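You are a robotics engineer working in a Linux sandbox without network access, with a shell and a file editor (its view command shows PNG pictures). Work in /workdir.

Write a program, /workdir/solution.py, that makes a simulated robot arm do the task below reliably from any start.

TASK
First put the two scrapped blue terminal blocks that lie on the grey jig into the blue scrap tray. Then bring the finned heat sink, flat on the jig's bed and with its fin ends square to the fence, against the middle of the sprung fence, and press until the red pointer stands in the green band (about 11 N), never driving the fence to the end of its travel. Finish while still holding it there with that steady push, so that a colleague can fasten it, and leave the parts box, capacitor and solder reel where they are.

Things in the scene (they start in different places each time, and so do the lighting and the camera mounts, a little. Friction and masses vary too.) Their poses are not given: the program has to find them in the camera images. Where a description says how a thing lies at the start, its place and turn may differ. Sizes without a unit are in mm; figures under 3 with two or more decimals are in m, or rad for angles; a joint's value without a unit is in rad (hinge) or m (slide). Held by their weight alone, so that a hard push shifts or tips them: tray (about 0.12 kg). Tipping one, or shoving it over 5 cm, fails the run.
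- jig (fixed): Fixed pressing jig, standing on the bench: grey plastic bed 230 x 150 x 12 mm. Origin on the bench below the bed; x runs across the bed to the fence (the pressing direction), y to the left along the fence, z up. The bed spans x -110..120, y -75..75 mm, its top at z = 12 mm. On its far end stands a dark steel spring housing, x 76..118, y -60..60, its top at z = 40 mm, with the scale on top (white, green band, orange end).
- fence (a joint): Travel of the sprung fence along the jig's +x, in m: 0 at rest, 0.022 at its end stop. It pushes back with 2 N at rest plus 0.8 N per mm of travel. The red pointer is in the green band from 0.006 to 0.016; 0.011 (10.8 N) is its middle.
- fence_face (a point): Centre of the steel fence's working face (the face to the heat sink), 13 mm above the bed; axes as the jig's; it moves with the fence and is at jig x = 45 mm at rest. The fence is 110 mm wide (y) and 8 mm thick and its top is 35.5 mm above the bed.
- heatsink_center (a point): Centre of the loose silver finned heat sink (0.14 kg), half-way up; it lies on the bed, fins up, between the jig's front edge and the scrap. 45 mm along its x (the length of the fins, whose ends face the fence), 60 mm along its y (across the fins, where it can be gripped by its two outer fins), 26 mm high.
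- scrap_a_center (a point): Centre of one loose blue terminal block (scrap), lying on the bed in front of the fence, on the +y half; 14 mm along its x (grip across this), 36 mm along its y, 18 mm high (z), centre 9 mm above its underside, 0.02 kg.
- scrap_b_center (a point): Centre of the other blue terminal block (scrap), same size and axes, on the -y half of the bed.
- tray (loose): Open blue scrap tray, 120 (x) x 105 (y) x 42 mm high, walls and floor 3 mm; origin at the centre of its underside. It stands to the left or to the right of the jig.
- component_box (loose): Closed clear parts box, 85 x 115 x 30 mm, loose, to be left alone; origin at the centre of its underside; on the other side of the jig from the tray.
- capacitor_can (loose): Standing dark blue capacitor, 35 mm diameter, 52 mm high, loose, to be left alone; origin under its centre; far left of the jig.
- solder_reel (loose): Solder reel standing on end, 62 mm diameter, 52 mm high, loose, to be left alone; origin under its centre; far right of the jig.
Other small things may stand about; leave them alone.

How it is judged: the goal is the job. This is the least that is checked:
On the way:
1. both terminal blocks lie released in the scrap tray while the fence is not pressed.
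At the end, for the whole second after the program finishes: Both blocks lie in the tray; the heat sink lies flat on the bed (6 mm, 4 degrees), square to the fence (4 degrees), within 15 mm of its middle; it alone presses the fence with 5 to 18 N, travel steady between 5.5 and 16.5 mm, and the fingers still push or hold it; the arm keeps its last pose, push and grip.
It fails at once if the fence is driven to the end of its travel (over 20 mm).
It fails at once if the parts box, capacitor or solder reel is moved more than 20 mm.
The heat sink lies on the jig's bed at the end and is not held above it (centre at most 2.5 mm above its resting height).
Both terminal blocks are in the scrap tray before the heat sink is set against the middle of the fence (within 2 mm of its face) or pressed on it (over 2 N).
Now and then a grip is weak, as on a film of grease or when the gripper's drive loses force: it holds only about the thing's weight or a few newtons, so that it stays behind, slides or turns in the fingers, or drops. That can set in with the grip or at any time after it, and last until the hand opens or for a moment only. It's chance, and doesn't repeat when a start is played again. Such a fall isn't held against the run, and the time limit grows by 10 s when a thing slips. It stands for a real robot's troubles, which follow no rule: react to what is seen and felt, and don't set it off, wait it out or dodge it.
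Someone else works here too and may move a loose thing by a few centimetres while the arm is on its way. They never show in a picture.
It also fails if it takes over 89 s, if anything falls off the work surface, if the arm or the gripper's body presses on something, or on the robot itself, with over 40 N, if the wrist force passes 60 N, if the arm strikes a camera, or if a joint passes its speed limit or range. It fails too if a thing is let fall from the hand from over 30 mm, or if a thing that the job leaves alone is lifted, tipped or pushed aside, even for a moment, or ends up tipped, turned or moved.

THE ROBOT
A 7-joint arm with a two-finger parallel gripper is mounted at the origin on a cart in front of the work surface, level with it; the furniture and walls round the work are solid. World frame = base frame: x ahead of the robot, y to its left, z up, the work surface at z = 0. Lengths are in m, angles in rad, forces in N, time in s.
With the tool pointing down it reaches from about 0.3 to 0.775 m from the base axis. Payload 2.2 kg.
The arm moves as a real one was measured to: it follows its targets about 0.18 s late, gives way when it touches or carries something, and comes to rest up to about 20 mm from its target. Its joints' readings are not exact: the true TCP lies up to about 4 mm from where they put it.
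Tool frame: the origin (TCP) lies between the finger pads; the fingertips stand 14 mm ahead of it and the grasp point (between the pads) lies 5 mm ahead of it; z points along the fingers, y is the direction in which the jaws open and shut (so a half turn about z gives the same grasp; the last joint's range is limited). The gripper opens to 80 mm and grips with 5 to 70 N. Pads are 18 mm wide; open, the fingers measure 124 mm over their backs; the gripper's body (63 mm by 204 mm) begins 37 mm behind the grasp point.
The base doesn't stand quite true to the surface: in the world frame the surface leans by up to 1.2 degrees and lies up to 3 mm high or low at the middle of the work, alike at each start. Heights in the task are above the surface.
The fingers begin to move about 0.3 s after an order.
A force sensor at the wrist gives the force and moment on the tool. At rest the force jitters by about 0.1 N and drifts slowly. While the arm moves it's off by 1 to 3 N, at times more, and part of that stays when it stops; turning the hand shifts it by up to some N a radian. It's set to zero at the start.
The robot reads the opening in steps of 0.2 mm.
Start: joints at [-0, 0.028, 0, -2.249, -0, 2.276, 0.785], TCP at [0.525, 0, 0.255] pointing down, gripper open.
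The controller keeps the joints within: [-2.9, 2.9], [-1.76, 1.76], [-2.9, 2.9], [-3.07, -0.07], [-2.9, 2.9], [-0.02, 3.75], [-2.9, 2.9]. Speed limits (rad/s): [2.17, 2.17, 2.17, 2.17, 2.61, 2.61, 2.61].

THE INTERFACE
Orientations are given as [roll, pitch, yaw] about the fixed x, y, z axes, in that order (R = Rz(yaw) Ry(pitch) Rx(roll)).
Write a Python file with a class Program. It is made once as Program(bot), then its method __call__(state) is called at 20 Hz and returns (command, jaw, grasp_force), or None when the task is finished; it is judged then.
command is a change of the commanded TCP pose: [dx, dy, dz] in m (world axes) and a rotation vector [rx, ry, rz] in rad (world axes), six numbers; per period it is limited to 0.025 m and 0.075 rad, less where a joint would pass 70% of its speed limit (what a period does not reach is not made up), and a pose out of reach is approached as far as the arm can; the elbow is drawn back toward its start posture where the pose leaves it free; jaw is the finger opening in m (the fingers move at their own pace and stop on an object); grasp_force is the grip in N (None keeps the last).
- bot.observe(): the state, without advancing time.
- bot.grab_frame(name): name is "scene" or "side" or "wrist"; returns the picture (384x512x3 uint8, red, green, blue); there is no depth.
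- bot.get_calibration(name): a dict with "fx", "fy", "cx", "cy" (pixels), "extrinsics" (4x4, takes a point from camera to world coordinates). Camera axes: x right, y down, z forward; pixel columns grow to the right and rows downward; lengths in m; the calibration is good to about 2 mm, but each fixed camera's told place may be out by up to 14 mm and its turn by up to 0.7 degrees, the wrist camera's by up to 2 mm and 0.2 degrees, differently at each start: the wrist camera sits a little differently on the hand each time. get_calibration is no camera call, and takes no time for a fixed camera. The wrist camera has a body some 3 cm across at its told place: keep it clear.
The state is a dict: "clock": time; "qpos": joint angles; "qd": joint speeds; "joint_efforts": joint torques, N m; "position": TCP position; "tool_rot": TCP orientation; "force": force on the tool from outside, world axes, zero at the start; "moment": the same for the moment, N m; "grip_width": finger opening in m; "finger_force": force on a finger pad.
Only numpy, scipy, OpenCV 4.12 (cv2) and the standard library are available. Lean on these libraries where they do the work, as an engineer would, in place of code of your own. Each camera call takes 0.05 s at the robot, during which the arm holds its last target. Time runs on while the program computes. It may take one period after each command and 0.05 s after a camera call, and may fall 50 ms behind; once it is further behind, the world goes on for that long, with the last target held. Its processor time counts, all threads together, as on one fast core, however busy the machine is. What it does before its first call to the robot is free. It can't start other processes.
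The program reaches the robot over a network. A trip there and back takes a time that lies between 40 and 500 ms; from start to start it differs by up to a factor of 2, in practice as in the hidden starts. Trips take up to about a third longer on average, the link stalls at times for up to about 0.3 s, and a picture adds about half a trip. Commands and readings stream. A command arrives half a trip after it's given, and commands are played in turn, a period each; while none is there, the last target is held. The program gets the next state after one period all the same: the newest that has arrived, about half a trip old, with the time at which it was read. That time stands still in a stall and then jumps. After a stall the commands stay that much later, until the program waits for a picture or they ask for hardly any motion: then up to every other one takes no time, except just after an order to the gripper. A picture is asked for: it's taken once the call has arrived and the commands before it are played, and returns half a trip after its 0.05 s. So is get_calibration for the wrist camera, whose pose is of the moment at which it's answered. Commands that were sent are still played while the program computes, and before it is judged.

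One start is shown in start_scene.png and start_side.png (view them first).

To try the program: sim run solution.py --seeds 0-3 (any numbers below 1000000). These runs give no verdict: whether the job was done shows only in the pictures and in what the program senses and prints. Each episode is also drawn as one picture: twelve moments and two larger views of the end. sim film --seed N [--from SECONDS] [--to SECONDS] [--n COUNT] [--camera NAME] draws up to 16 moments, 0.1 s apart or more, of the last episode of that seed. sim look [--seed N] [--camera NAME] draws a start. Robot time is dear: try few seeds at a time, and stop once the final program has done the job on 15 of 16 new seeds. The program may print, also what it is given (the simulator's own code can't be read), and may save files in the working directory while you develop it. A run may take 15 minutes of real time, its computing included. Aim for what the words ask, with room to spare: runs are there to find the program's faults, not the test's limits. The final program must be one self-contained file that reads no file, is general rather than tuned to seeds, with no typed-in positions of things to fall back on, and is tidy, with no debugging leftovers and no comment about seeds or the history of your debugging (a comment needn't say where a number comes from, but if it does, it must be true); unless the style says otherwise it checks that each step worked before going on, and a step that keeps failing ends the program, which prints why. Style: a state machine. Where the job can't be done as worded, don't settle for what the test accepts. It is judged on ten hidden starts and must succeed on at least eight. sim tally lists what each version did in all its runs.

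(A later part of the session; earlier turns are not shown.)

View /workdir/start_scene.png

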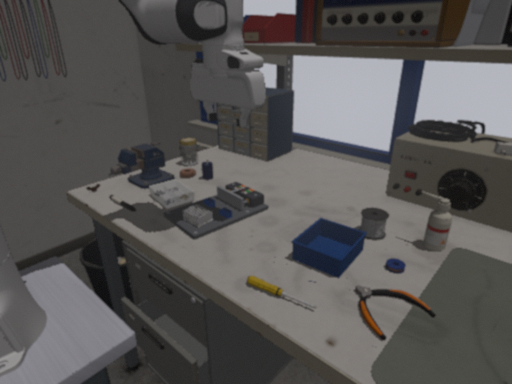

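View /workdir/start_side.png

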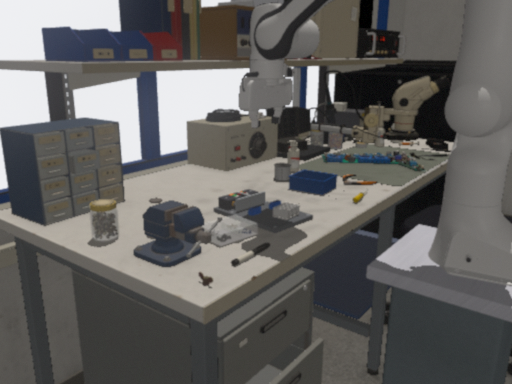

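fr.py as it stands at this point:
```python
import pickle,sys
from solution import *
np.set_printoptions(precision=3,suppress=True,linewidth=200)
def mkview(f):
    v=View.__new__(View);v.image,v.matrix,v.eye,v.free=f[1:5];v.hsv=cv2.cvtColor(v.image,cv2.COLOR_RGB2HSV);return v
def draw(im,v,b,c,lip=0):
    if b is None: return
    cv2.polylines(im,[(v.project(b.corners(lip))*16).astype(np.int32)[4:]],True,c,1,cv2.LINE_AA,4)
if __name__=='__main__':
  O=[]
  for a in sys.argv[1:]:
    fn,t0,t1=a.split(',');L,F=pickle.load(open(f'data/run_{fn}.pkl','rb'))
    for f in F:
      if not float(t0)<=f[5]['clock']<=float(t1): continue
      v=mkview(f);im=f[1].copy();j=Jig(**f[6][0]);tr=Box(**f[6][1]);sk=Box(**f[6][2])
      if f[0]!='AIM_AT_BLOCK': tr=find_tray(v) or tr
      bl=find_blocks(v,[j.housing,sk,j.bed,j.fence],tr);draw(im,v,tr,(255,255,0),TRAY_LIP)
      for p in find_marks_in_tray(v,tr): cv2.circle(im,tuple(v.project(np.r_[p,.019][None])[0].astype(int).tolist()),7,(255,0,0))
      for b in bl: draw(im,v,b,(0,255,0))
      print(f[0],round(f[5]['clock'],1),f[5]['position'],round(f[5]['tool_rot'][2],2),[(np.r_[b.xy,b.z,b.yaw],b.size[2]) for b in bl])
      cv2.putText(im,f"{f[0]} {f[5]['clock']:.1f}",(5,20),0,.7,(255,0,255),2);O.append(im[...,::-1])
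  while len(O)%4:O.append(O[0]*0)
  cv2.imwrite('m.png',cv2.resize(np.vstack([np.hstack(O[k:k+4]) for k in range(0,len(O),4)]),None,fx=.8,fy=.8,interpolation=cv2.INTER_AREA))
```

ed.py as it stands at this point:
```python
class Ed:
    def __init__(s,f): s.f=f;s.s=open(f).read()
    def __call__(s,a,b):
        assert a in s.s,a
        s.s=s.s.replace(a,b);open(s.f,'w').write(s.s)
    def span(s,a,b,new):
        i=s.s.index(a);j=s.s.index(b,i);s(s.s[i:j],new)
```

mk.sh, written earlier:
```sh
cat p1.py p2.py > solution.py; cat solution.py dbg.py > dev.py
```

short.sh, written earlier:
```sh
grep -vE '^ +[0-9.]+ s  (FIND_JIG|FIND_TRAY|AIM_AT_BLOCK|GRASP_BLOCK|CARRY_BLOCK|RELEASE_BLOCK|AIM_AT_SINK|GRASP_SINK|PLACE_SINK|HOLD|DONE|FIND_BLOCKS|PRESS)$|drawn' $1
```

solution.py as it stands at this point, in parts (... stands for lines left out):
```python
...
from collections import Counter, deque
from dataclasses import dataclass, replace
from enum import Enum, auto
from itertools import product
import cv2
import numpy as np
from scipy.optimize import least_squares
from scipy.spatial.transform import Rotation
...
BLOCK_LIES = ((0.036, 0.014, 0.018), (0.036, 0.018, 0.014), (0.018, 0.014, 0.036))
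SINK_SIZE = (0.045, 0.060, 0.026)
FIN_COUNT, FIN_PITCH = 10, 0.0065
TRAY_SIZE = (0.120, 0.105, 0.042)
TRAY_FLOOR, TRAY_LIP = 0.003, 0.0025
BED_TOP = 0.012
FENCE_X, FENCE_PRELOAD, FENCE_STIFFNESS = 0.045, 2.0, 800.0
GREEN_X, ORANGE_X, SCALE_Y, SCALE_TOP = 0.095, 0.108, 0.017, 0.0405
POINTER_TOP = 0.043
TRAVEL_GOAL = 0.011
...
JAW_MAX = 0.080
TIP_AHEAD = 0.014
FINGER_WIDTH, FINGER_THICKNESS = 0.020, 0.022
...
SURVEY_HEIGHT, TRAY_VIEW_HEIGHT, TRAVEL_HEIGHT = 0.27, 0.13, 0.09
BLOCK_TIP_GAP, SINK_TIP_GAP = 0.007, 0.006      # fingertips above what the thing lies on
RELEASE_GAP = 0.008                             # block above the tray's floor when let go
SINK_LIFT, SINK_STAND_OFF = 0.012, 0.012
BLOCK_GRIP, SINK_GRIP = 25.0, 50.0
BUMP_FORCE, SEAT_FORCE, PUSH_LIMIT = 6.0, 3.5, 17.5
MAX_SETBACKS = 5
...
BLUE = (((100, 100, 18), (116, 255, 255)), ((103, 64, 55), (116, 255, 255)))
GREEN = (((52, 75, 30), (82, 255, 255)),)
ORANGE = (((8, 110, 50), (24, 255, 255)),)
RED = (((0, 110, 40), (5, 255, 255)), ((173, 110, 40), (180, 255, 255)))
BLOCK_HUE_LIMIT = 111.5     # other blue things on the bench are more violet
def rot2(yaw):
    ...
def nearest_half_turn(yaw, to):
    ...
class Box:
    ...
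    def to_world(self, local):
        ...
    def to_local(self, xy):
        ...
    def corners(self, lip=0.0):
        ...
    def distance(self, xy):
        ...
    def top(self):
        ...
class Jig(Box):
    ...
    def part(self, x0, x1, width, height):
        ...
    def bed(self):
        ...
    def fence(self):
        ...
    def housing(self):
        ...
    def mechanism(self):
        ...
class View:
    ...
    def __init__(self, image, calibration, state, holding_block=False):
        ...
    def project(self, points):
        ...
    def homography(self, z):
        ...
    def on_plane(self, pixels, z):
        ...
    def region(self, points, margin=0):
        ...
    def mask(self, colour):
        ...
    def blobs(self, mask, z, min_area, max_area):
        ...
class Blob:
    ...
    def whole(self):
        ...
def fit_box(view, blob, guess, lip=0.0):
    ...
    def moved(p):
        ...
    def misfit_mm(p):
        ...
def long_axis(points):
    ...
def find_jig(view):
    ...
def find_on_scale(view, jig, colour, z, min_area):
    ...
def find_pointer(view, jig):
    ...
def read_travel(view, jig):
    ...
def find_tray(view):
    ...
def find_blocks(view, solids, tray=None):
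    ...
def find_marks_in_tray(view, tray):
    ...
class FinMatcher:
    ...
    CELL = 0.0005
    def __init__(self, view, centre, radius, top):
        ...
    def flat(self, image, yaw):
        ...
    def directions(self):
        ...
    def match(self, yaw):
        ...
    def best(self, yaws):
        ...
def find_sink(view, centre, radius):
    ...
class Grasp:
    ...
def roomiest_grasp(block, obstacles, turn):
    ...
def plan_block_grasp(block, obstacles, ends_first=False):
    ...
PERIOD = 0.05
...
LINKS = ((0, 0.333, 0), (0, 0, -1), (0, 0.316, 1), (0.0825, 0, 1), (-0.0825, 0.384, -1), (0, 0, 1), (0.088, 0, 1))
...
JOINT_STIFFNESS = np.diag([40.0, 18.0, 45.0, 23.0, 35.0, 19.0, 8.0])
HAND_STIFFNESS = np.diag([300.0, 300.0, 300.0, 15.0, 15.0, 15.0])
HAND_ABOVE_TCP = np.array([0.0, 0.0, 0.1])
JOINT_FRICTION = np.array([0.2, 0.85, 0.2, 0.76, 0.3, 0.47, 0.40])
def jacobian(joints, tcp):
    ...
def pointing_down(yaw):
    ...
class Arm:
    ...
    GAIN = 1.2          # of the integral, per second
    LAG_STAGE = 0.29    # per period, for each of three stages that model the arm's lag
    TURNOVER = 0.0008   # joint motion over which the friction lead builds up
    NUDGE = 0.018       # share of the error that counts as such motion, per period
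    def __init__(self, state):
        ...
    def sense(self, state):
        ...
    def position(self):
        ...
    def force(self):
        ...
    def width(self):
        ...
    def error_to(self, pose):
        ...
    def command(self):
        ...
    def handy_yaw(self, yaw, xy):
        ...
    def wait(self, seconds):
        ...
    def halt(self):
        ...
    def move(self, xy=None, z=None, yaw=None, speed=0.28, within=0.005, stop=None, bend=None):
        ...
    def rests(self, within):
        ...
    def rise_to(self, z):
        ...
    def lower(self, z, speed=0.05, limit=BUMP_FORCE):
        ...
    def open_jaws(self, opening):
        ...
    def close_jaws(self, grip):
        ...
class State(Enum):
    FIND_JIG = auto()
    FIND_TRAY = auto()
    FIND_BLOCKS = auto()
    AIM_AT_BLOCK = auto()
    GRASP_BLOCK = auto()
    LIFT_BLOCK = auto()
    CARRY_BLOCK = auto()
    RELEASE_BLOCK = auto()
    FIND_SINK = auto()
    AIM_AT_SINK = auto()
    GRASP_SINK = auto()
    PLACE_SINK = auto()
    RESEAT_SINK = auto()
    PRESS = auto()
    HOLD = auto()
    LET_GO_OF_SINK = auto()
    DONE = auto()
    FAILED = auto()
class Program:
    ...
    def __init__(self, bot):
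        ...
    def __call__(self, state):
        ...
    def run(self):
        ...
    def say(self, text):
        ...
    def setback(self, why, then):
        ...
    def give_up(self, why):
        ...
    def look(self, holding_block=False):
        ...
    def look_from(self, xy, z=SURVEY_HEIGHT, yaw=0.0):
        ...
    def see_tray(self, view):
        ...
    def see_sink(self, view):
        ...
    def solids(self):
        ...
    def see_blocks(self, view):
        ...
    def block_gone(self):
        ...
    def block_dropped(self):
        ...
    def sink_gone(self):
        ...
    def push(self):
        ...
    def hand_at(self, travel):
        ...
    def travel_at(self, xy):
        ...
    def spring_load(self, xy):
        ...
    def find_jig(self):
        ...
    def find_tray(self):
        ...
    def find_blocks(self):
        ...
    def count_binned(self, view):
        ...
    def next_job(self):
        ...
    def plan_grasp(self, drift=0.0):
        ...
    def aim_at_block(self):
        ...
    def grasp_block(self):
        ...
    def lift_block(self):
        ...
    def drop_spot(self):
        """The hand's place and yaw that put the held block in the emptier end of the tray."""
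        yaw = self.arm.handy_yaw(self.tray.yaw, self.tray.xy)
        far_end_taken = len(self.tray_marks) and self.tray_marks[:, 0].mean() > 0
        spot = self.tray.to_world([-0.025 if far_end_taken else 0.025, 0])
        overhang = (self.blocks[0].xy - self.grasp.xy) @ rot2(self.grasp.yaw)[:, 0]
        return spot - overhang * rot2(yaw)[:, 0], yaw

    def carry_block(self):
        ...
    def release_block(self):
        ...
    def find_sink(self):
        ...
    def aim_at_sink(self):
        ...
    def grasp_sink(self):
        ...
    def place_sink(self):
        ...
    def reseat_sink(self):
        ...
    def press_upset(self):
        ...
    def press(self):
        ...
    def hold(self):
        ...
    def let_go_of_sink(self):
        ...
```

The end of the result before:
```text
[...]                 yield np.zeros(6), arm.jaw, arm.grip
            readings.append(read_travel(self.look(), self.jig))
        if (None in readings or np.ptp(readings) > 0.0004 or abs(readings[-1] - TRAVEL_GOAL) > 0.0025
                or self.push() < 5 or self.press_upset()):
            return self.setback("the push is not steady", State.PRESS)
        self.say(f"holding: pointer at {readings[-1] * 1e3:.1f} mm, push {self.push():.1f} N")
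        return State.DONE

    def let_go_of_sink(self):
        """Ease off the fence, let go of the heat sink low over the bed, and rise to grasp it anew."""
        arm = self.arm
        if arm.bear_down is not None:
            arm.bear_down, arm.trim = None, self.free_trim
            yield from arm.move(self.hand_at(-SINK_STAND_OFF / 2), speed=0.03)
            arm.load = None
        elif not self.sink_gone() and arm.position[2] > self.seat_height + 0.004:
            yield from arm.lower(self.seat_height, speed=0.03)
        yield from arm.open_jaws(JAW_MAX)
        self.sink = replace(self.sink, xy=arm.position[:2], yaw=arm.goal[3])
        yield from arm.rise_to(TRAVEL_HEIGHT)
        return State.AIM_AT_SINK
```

```bash
cd /workdir; sim film --seed 18 --from 15 --to 33.2 --n 2 --camera side; python3 - <<'E'
from fr import *
L,F=pickle.load(open('data/run_9022277986.pkl','rb'))
for f in F:
    if f[0] in('CARRY_BLOCK','RELEASE_BLOCK'): print(f[5]['position'],find_tray(mkview(f)))
log,fr=pickle.load(open('data/probe.pkl','rb'));O=[]
for f,(x,y) in zip(fr[:2],((110,125),(120,180))):
    c=f[2];M=np.array([[c['fx'],0,c['cx']],[0,c['fy'],c['cy']],[0,0,1]])@np.linalg.inv(c['extrinsics'])[:3]
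    im=cv2.resize(f[1][y:y+100,x:x+120,::-1],None,fx=7,fy=7,interpolation=cv2.INTER_CUBIC);im=cv2.convertScaleAbs(im,alpha=1.8)
    def P(p): q=M@np.r_[p,1];return tuple(((q[:2]/q[2]-[x,y]+.5)*7).astype(int).tolist())
    for yy,col in((.32,(0,0,255)),(.36,(0,255,0)),(.40,(255,0,0))):
        for z in(0,.06,.1): cv2.line(im,P([.46,yy,z]),P([.56,yy,z]),col)
    O.append(im)
cv2.imwrite('m.png',np.hstack(O))
W=[f for f in fr if f[0]=='wrist'];T=[]
for s in range(80):
    t=find_tray(View(cv2.imread(f'looks/wrist_{s}.png')[...,::-1].copy(),W[0][2],W[0][3]))
    if t: T.append(np.r_[t.xy,s])
T=np.array(T);print(T[np.argsort(-T[:,1])][:8])
E
ls -t pics | head -1
```

View /workdir/m.png

```text
picture: /workdir/pics/part_0_18.png
[0.518 0.217 0.133] Box(xy=array([0.522, 0.232]), z=0.0, yaw=np.float64(3.1362192773388173), size=(0.12, 0.105, 0.042))
[0.545 0.232 0.127] Box(xy=array([0.52 , 0.233]), z=0.0, yaw=np.float64(3.140018696514065), size=(0.12, 0.105, 0.042))
[0.543 0.231 0.113] Box(xy=array([0.521, 0.234]), z=0.0, yaw=np.float64(3.14083495822982), size=(0.12, 0.105, 0.042))
[0.494 0.233 0.131] Box(xy=array([0.52, 0.23]), z=0.0, yaw=np.float64(3.1417881955840756), size=(0.12, 0.105, 0.042))
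[0.492 0.229 0.113] Box(xy=array([0.519, 0.233]), z=0.0, yaw=np.float64(0.01173670325173905), size=(0.12, 0.105, 0.042))
[[ 0.519  0.223 27.   ]
 [ 0.496  0.222 35.   ]
 [ 0.475  0.221 34.   ]
 [ 0.498  0.214 18.   ]
 [ 0.524  0.213 38.   ]
 [ 0.514  0.211 40.   ]
 [ 0.525  0.21  48.   ]
 [ 0.505  0.207 19.   ]]
part_0_18.png
```

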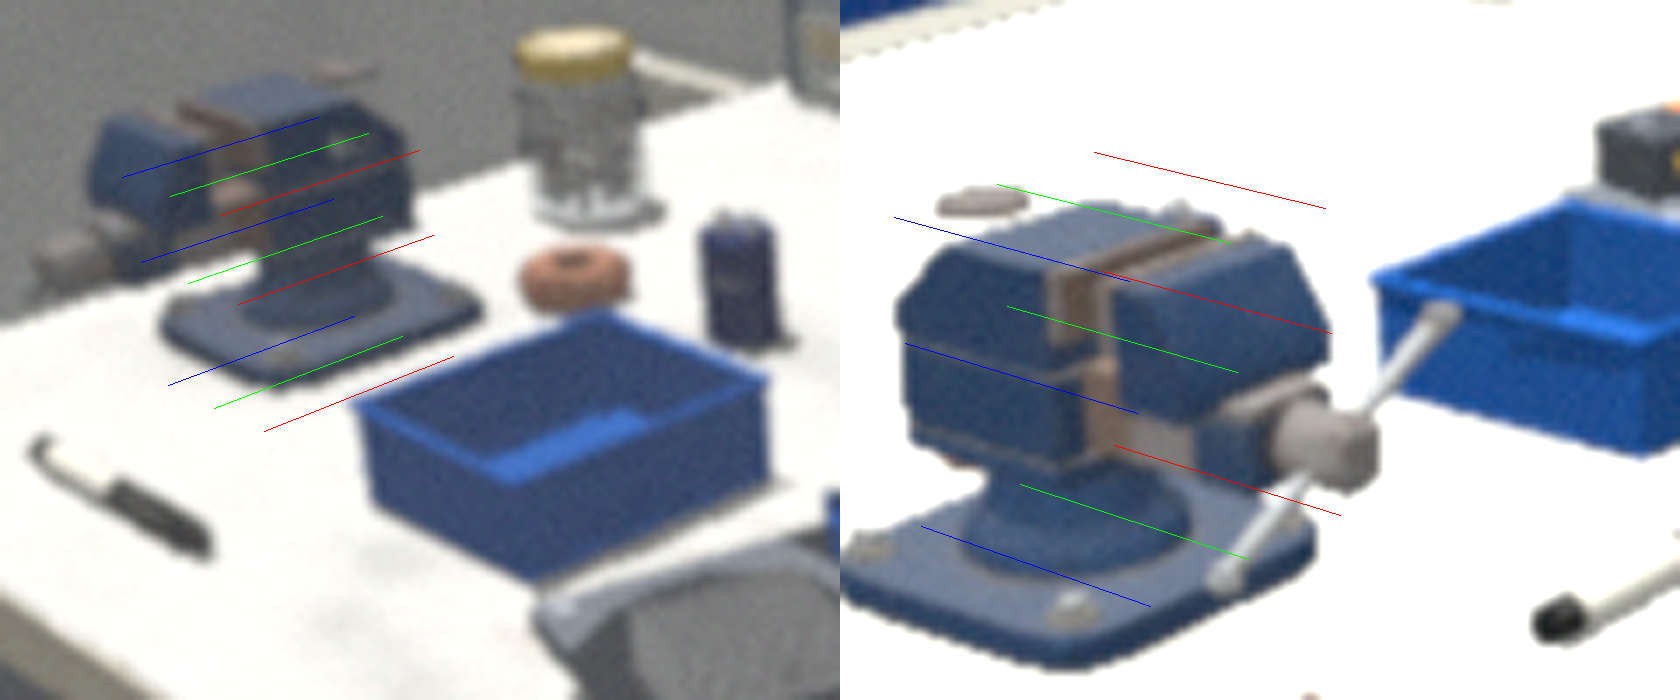

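```bash
cd /workdir; python3 - <<'E'
from ed import Ed
r=Ed('p2.py')
r('''        spot = self.tray.to_world([-0.025 if far_end_taken else 0.025, 0])
''','''        # Where the fingers leave room, keep to the jig's side, so that the hand overhangs the bench less.
        inward = 0.007 * np.sign(self.tray.to_local(self.jig.xy)[1]) if self.grasp.width < 0.02 else 0.0
        spot = self.tray.to_world([-0.025 if far_end_taken else 0.025, inward])
''')
E
sh mk.sh; sim run solution.py --seeds 1000-1007 > f1.txt; sh short.sh f1.txt; grep drawn f1.txt
cat > ends.py <<'E'
import cv2,numpy as np,re,sys
P=re.findall(r'/workdir/pics/\S+',open(sys.argv[1]).read());I=[cv2.resize(cv2.imread(p)[675:],None,fx=.8,fy=.8,interpolation=cv2.INTER_AREA) for p in P]
cv2.imwrite('m.png',np.vstack([np.hstack(I[k:k+2]) for k in range(0,len(I),2)]))
E
python3 ends.py f1.txt
```

View /workdir/m.png

```text
seed 1000: ran (65.58 s, 0.3 s of it while the program computed)
  peaks (forces smoothed over 0.04 s; joint_speed as a share of its limit): {'wrist_N': 12.6, 'joint_speed': 0.47}; upsets: ['tray was moved 30 mm at 5.6 s']
  printed:
     32.8 s  the grip on the block is weak
     58.4 s  RESEAT_SINK
     64.2 s  holding: pointer at 11.0 mm, push 12.4 N
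seed 1001: ran (56.72 s, 0.3 s of it while the program computed)
  peaks (forces smoothed over 0.04 s; joint_speed as a share of its limit): {'wrist_N': 12.22, 'joint_speed': 0.4}; upsets: ['tray was moved 31 mm at 5.1 s']
  printed:
     55.4 s  holding: pointer at 10.7 mm, push 11.8 N
seed 1002: ran (50.48 s, 0.29 s of it while the program computed)
  peaks (forces smoothed over 0.04 s; joint_speed as a share of its limit): {'wrist_N': 12.17, 'joint_speed': 0.62}
  printed:
     49.1 s  holding: pointer at 11.1 mm, push 12.2 N
seed 1003: ran (53.14 s, 0.39 s of it while the program computed)
  peaks (forces smoothed over 0.04 s; joint_speed as a share of its limit): {'wrist_N': 11.03, 'joint_speed': 0.32}; upsets: ['tray was moved 34 mm at 2.3 s']
  printed:
     51.8 s  holding: pointer at 10.3 mm, push 11.2 N
seed 1004: ran (53.83 s, 0.35 s of it while the program computed)
  peaks (forces smoothed over 0.04 s; joint_speed as a share of its limit): {'wrist_N': 12.38, 'joint_speed': 0.49}; upsets: ['tray was moved 32 mm at 2.7 s']
  printed:
     52.5 s  holding: pointer at 11.5 mm, push 12.5 N
seed 1005: ran (65.98 s, 0.46 s of it while the program computed)
  peaks (forces smoothed over 0.04 s; joint_speed as a share of its limit): {'wrist_N': 12.62, 'joint_speed': 0.52}
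  printed:
     41.7 s  RESEAT_SINK
     48.4 s  the heat sink slides back through the fingers
     48.4 s  LET_GO_OF_SINK
     64.7 s  holding: pointer at 11.1 mm, push 12.5 N
seed 1006: ran (52.63 s, 0.3 s of it while the program computed)
  peaks (forces smoothed over 0.04 s; joint_speed as a share of its limit): {'wrist_N': 12.74, 'joint_speed': 0.58}; upsets: ['tray was moved 27 mm at 4.7 s']
  printed:
     51.3 s  holding: pointer at 11.2 mm, push 12.3 N
seed 1007: ran (51.66 s, 0.3 s of it while the program computed)
  peaks (forces smoothed over 0.04 s; joint_speed as a share of its limit): {'wrist_N': 11.56, 'joint_speed': 0.31}; upsets: ['tray was moved 19 mm at 0.7 s']
  printed:
     50.3 s  holding: pointer at 10.6 mm, push 11.2 N
8 run
seed 1000 drawn, picture: /workdir/pics/film_32_1000.png
seed 1001 drawn, picture: /workdir/pics/film_32_1001.png
seed 1002 drawn, picture: /workdir/pics/film_32_1002.png
seed 1003 drawn, picture: /workdir/pics/film_32_1003.png
seed 1004 drawn, picture: /workdir/pics/film_32_1004.png
seed 1005 drawn, picture: /workdir/pics/film_32_1005.png
seed 1006 drawn, picture: /workdir/pics/film_32_1006.png
seed 1007 drawn, picture: /workdir/pics/film_32_1007.png
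```

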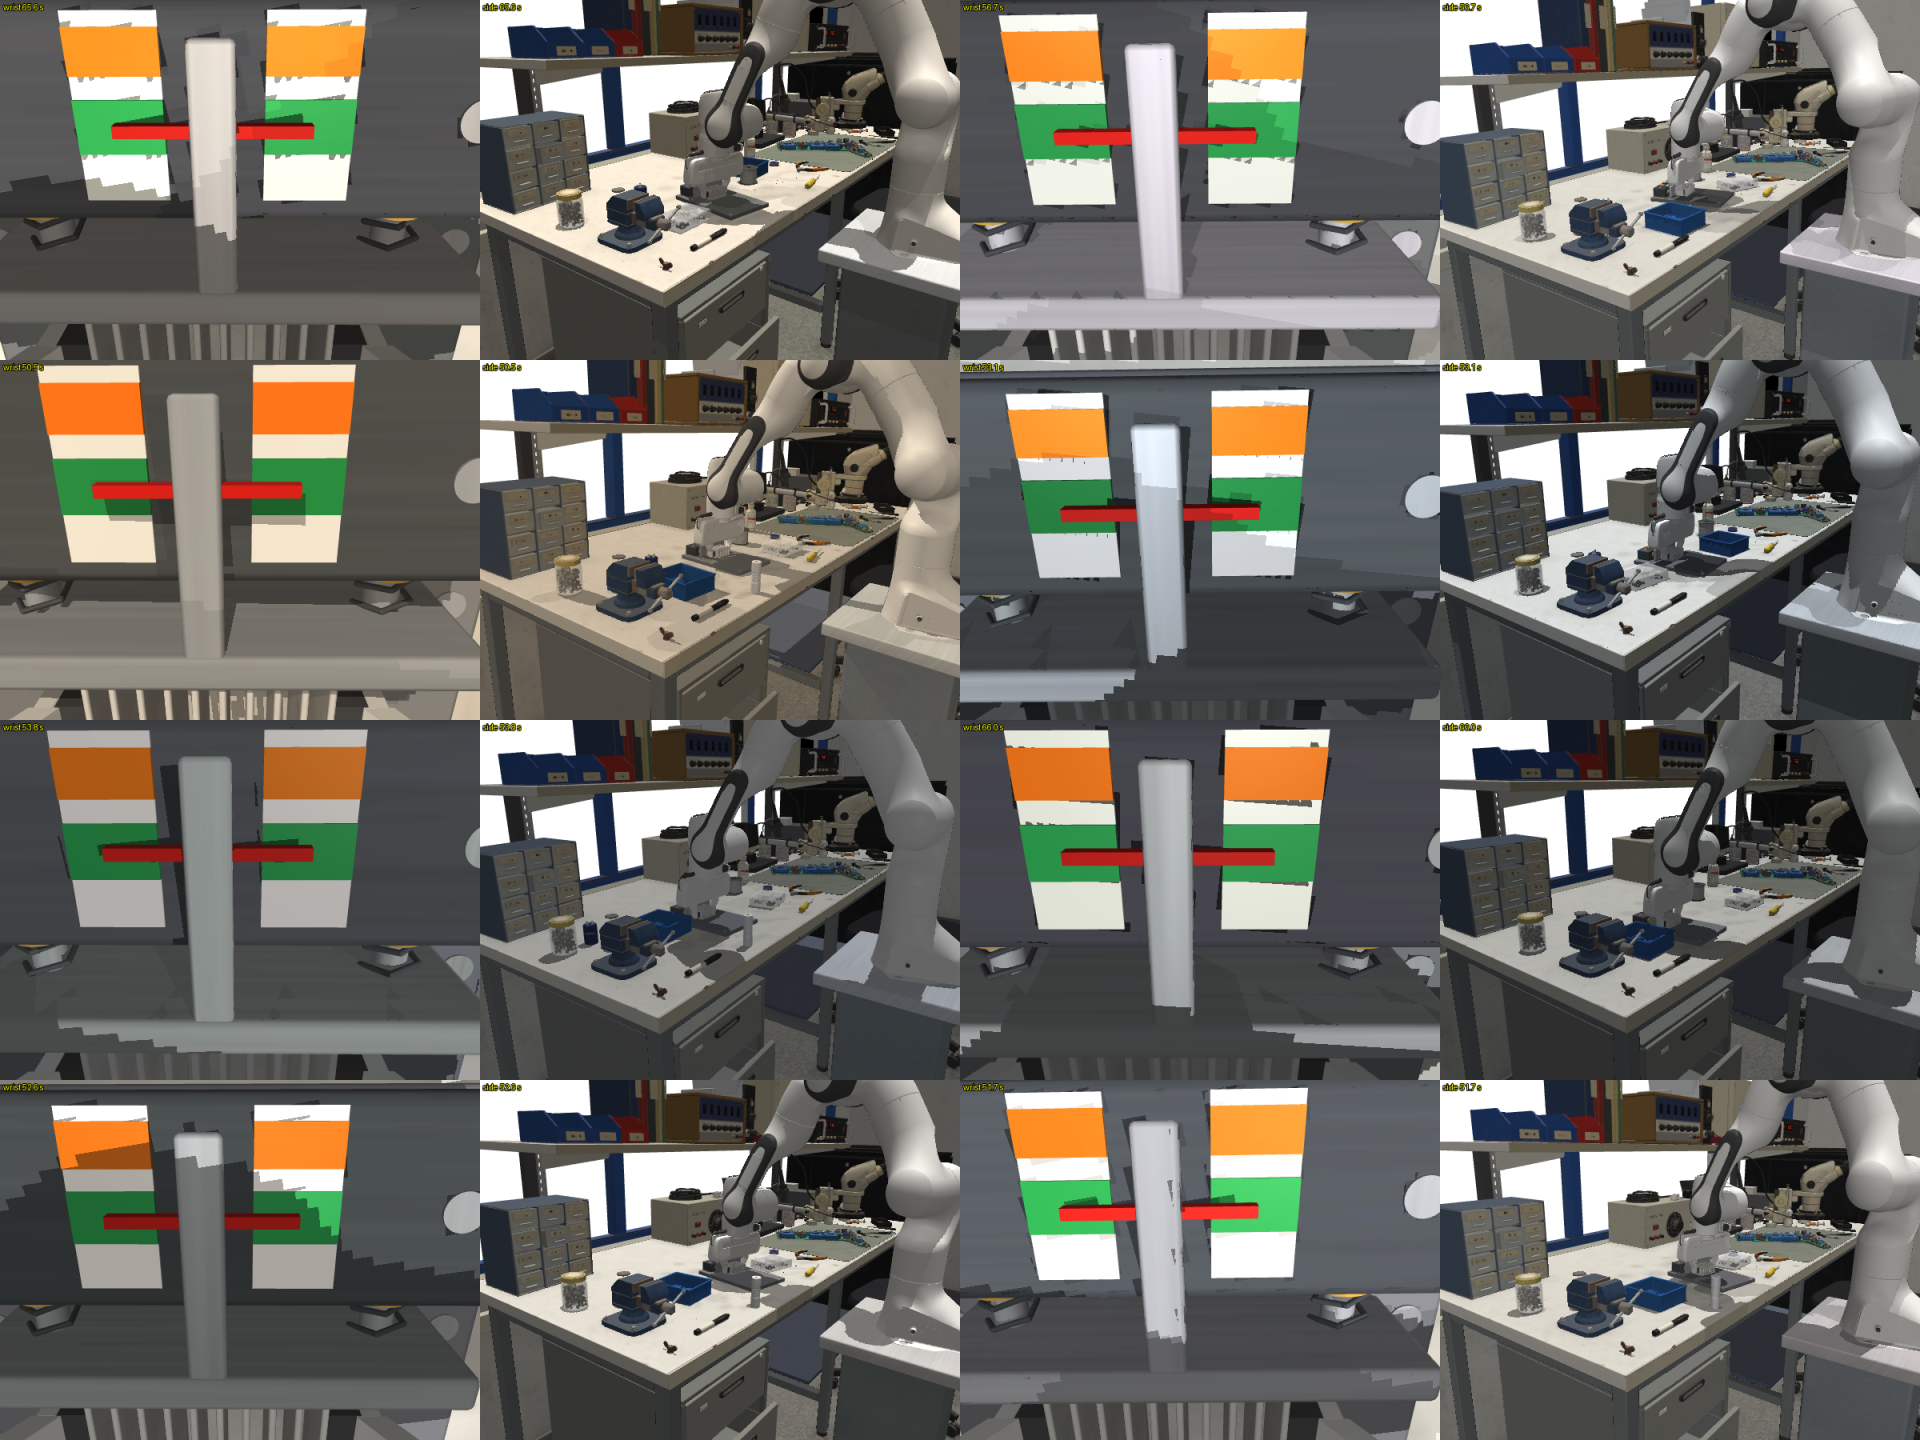

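```bash
cd /workdir; sim run solution.py --seeds 1008-1015 > f2.txt; sh short.sh f2.txt; python3 ends.py f2.txt
python3 - <<'E'
import re,subprocess,cv2,numpy as np
O=[]
for blk in re.split(r'(?m)^seed (?=\d+: )',open('f1.txt').read()+open('f2.txt').read())[1:]:
    s=blk[:4];t=float(re.findall(r'([\d.]+) s  FIND_SINK',blk)[0])
    p=subprocess.run(f'sim film --seed {s} --from {t-.2:.1f} --to {t-.1:.1f} --n 1 --camera wrist',shell=True,capture_output=True,text=True).stdout.split()[-1]
    im=cv2.imread(p);h=im.shape[0];O.append(cv2.resize(im[:,:h*4//3],(360,270)))
cv2.imwrite('m2.png',np.vstack([np.hstack(O[k:k+4]) for k in range(0,16,4)]))
E
sim tally | tail -8
```

View /workdir/m.png

View /workdir/m2.png

```text
seed 1008: ran (53.04 s, 0.33 s of it while the program computed)
  peaks (forces smoothed over 0.04 s; joint_speed as a share of its limit): {'wrist_N': 12.8, 'joint_speed': 0.59}; upsets: ['tray was moved 19 mm at 2.5 s']
  printed:
     51.7 s  holding: pointer at 11.8 mm, push 10.8 N
seed 1009: ran (48.03 s, 0.33 s of it while the program computed)
  peaks (forces smoothed over 0.04 s; joint_speed as a share of its limit): {'wrist_N': 12.09, 'joint_speed': 0.58}; upsets: ['tray was moved 32 mm at 2.3 s']
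  printed:
     46.7 s  holding: pointer at 10.9 mm, push 11.5 N
seed 1010: ran (50.5 s, 0.34 s of it while the program computed)
  peaks (forces smoothed over 0.04 s; joint_speed as a share of its limit): {'wrist_N': 11.81, 'joint_speed': 0.57}
  printed:
     49.2 s  holding: pointer at 10.9 mm, push 11.6 N
seed 1011: ran (53.79 s, 0.33 s of it while the program computed)
  peaks (forces smoothed over 0.04 s; joint_speed as a share of its limit): {'wrist_N': 11.33, 'joint_speed': 0.56}; upsets: ['tray was moved 32 mm at 4.4 s']
  printed:
     52.4 s  holding: pointer at 10.6 mm, push 11.2 N
seed 1012: ran (49.4 s, 0.39 s of it while the program computed)
  peaks (forces smoothed over 0.04 s; joint_speed as a share of its limit): {'wrist_N': 14.36, 'joint_speed': 0.63}
  printed:
     48.1 s  holding: pointer at 12.2 mm, push 11.5 N
seed 1013: ran (63.31 s, 0.46 s of it while the program computed)
  peaks (forces smoothed over 0.04 s; joint_speed as a share of its limit): {'wrist_N': 12.19, 'joint_speed': 0.52}; upsets: ['tray was moved 30 mm at 3.0 s']
  printed:
     45.0 s  the heat sink slipped out of the fingers
     45.0 s  LET_GO_OF_SINK
     62.0 s  holding: pointer at 11.3 mm, push 11.8 N
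seed 1014: ran (66.05 s, 0.46 s of it while the program computed)
  peaks (forces smoothed over 0.04 s; joint_speed as a share of its limit): {'wrist_N': 14.58, 'joint_speed': 0.47}
  printed:
     48.7 s  the heat sink shifted in the fingers
     48.7 s  LET_GO_OF_SINK
     64.7 s  holding: pointer at 11.1 mm, push 12.6 N
seed 1015: ran (52.89 s, 0.35 s of it while the program computed)
  peaks (forces smoothed over 0.04 s; joint_speed as a share of its limit): {'wrist_N': 11.21, 'joint_speed': 0.64}; upsets: ['tray was moved 29 mm at 3.0 s']
  printed:
     51.6 s  holding: pointer at 10.3 mm, push 11.2 N
8 run
version 8, inj_14.py: 1 runs, on seeds 14; peak wrist force 12 N, highest fall 87 mm, largest shift of a thing to be left alone 0 mm
version 9, inj_11.py: 1 runs, on seeds 11; peak wrist force 10 N, highest fall 35 mm, largest shift of a thing to be left alone 0 mm
version 10, inj_11.py: 3 runs, on seeds 15-17; peak wrist force 12 N, highest fall 72 mm, largest shift of a thing to be left alone 0 mm
version 11, inj_11.py: 1 runs, on seeds 11; peak wrist force 12 N, highest fall 35 mm, largest shift of a thing to be left alone 0 mm
version 12, inj_11.py: 1 runs, on seeds 16; peak wrist force 13 N, highest fall 32 mm, largest shift of a thing to be left alone 0 mm
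version 13, inj_a.py: 1 runs, on seeds 18; peak wrist force 12 N, highest fall 1 mm, largest shift of a thing to be left alone 0 mm
version 14, inj_b.py: 1 runs, on seeds 74; peak wrist force 12 N, highest fall 3 mm, largest shift of a thing to be left alone 0 mm
version 15, solution.py as it stands: 16 runs, on seeds 1000-1015; peak wrist force 15 N, highest fall 4 mm, largest shift of a thing to be left alone 0 mm
```

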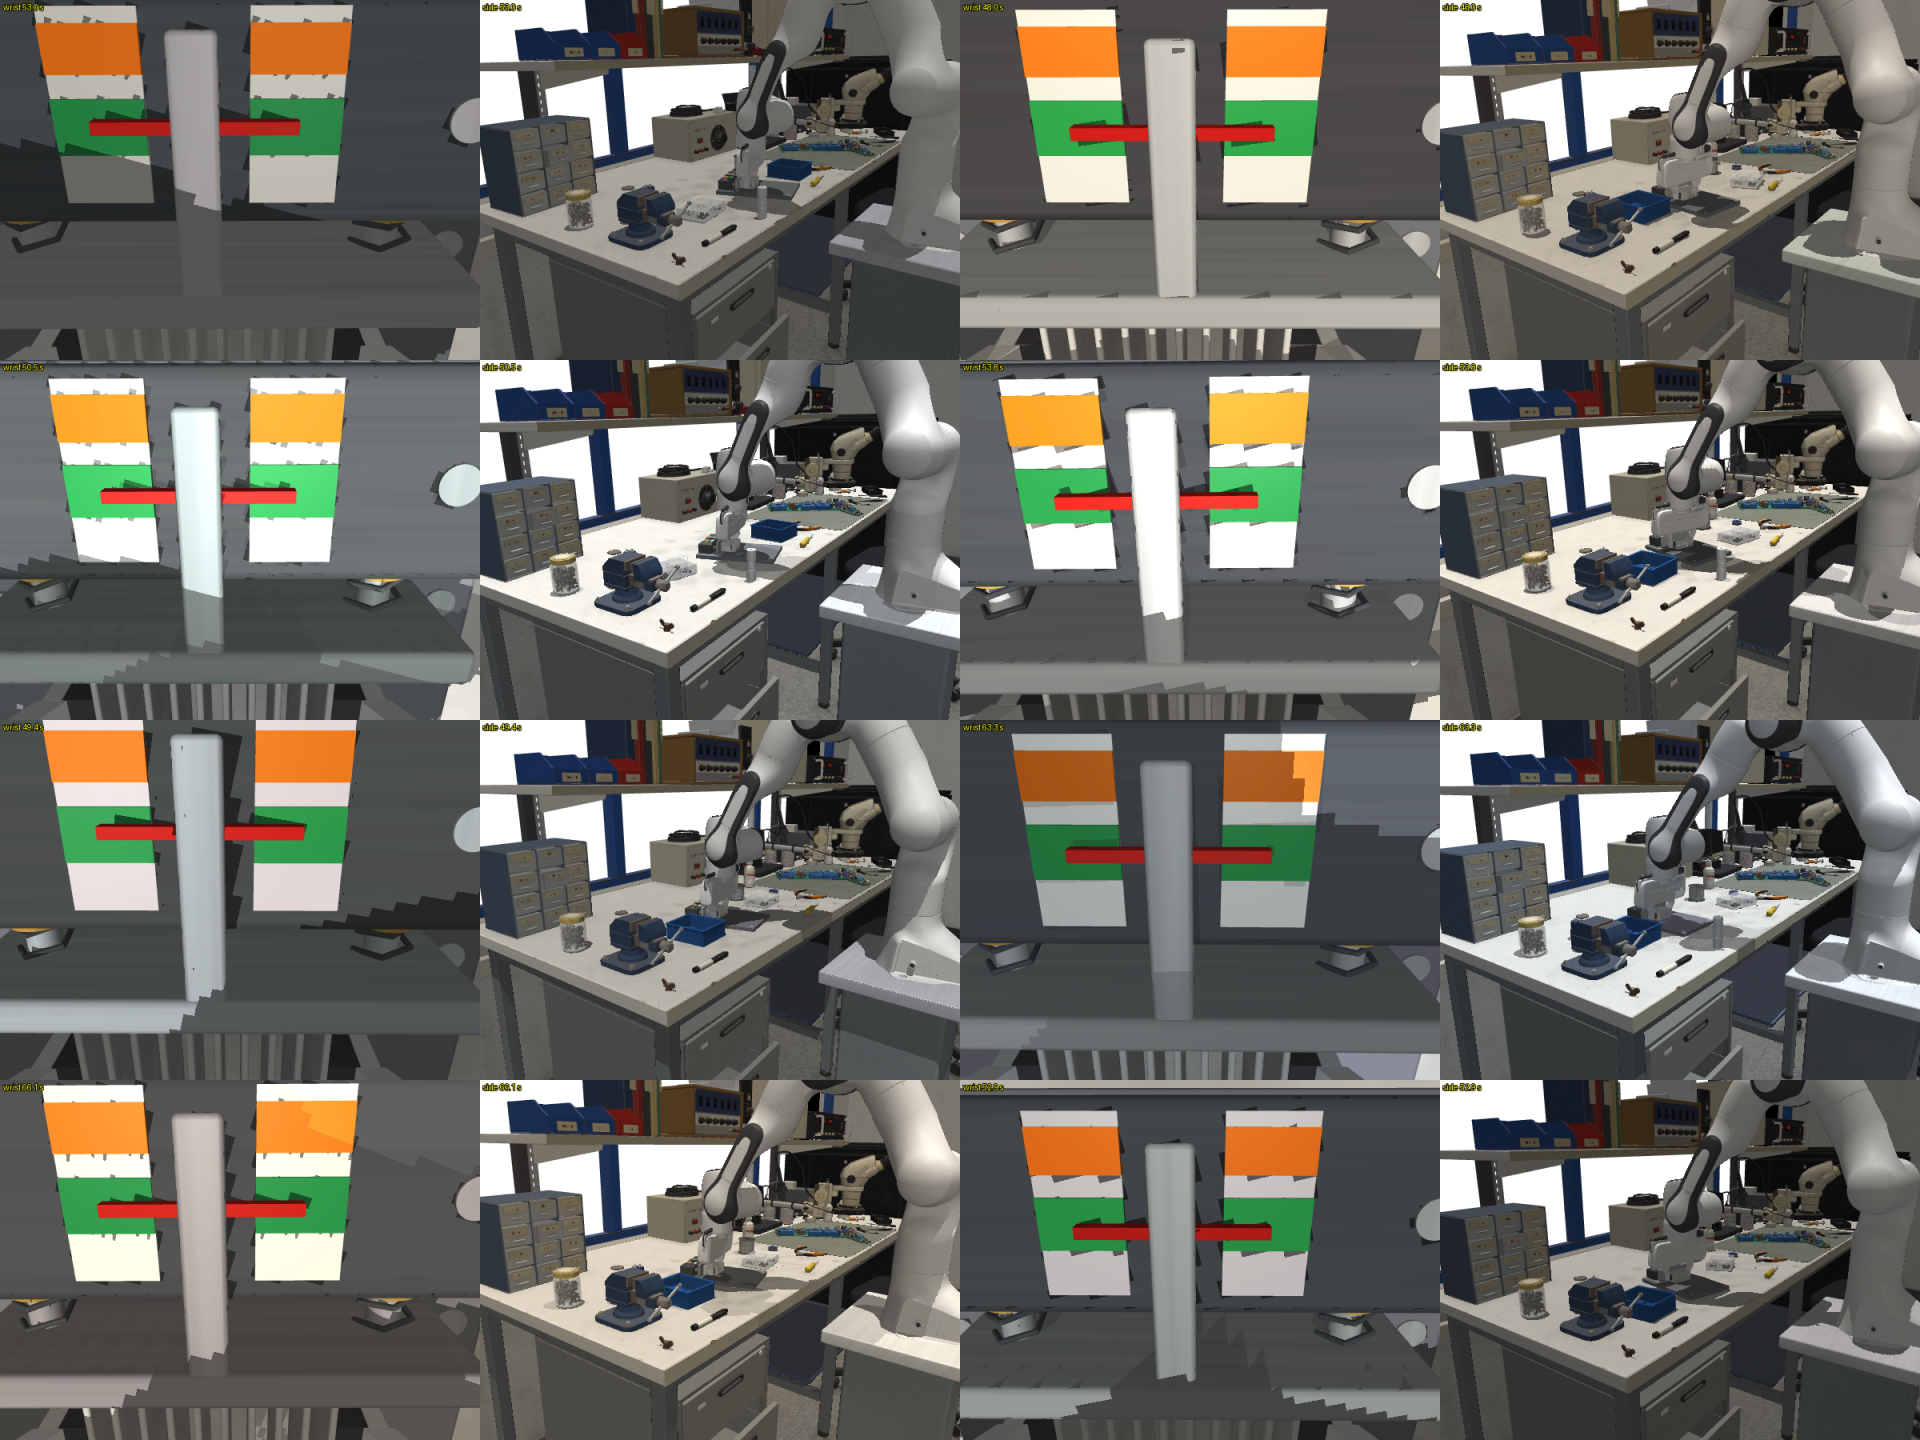

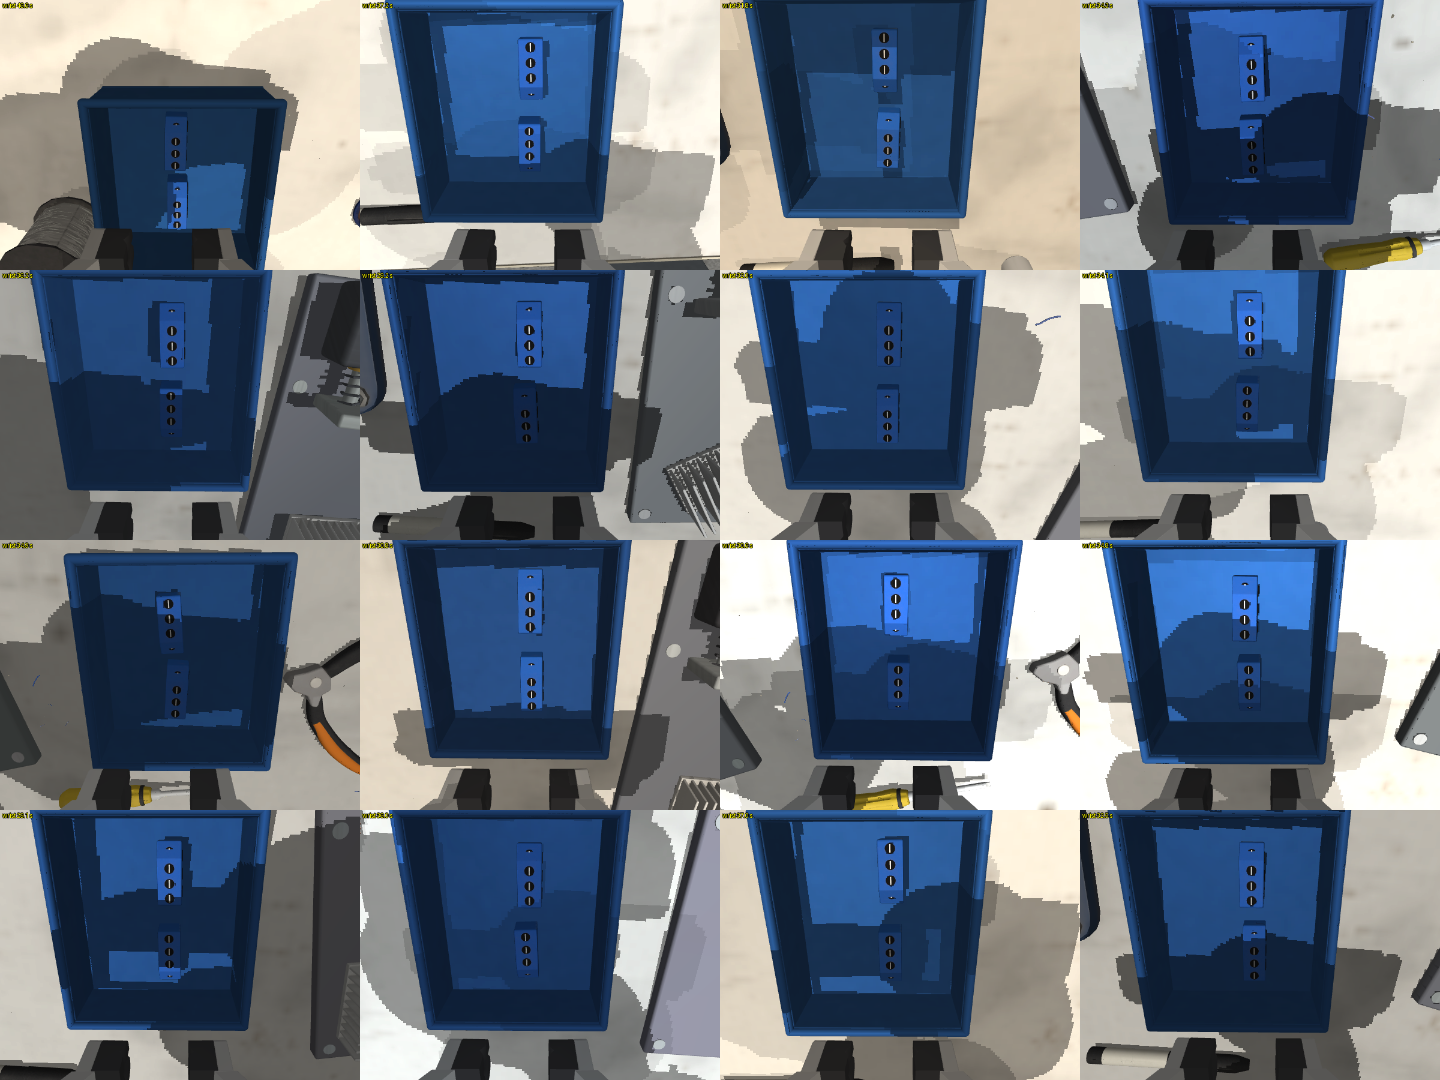

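```bash
cd /workdir; grep -niE 'seed|debug|pickle|open\(|inject|todo' solution.py; wc -l solution.py; sed -n 1,55p solution.py; sim tally | tail -1
```

```text
1067 solution.py
"""Clear two terminal blocks off a jig, then press a heat sink against its sprung fence.

Three layers: perception (known shapes fitted to wrist pictures), a pose servo
that takes out the arm's sag and friction, and the state machine (Program).
Lengths are in m, angles in rad, forces in N.
"""
from collections import Counter, deque
from dataclasses import dataclass, replace
from enum import Enum, auto
from itertools import product

import cv2
import numpy as np
from scipy.optimize import least_squares
from scipy.spatial.transform import Rotation

cv2.setNumThreads(1)

# Sizes of the things. X values are in the jig's frame.
BLOCK_LIES = ((0.036, 0.014, 0.018), (0.036, 0.018, 0.014), (0.018, 0.014, 0.036))
SINK_SIZE = (0.045, 0.060, 0.026)
FIN_COUNT, FIN_PITCH = 10, 0.0065
TRAY_SIZE = (0.120, 0.105, 0.042)
TRAY_FLOOR, TRAY_LIP = 0.003, 0.0025
BED_TOP = 0.012
FENCE_X, FENCE_PRELOAD, FENCE_STIFFNESS = 0.045, 2.0, 800.0
GREEN_X, ORANGE_X, SCALE_Y, SCALE_TOP = 0.095, 0.108, 0.017, 0.0405
POINTER_TOP = 0.043
TRAVEL_GOAL = 0.011

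# The gripper.
JAW_MAX = 0.080
TIP_AHEAD = 0.014
FINGER_WIDTH, FINGER_THICKNESS = 0.020, 0.022

# How the job is done. Heights are those of the TCP unless they say otherwise.
SURVEY_HEIGHT, TRAY_VIEW_HEIGHT, TRAVEL_HEIGHT = 0.27, 0.13, 0.09
BLOCK_TIP_GAP, SINK_TIP_GAP = 0.007, 0.006      # fingertips above what the thing lies on
RELEASE_GAP = 0.008                             # block above the tray's floor when let go
SINK_LIFT, SINK_STAND_OFF = 0.012, 0.012
BLOCK_GRIP, SINK_GRIP = 25.0, 50.0
BUMP_FORCE, SEAT_FORCE, PUSH_LIMIT = 6.0, 3.5, 17.5
MAX_SETBACKS = 5

# Colours, each a union of HSV ranges. Glare makes bright blue pale.
BLUE = (((100, 100, 18), (116, 255, 255)), ((103, 64, 55), (116, 255, 255)))
GREEN = (((52, 75, 30), (82, 255, 255)),)
ORANGE = (((8, 110, 50), (24, 255, 255)),)
RED = (((0, 110, 40), (5, 255, 255)), ((173, 110, 40), (180, 255, 255)))
BLOCK_HUE_LIMIT = 111.5     # other blue things on the bench are more violet


# ---------------------------------------------------------------- geometry

def rot2(yaw):
version 15, solution.py as it stands: 16 runs, on seeds 1000-1015; peak wrist force 15 N, highest fall 4 mm, largest shift of a thing to be left alone 0 mm
```

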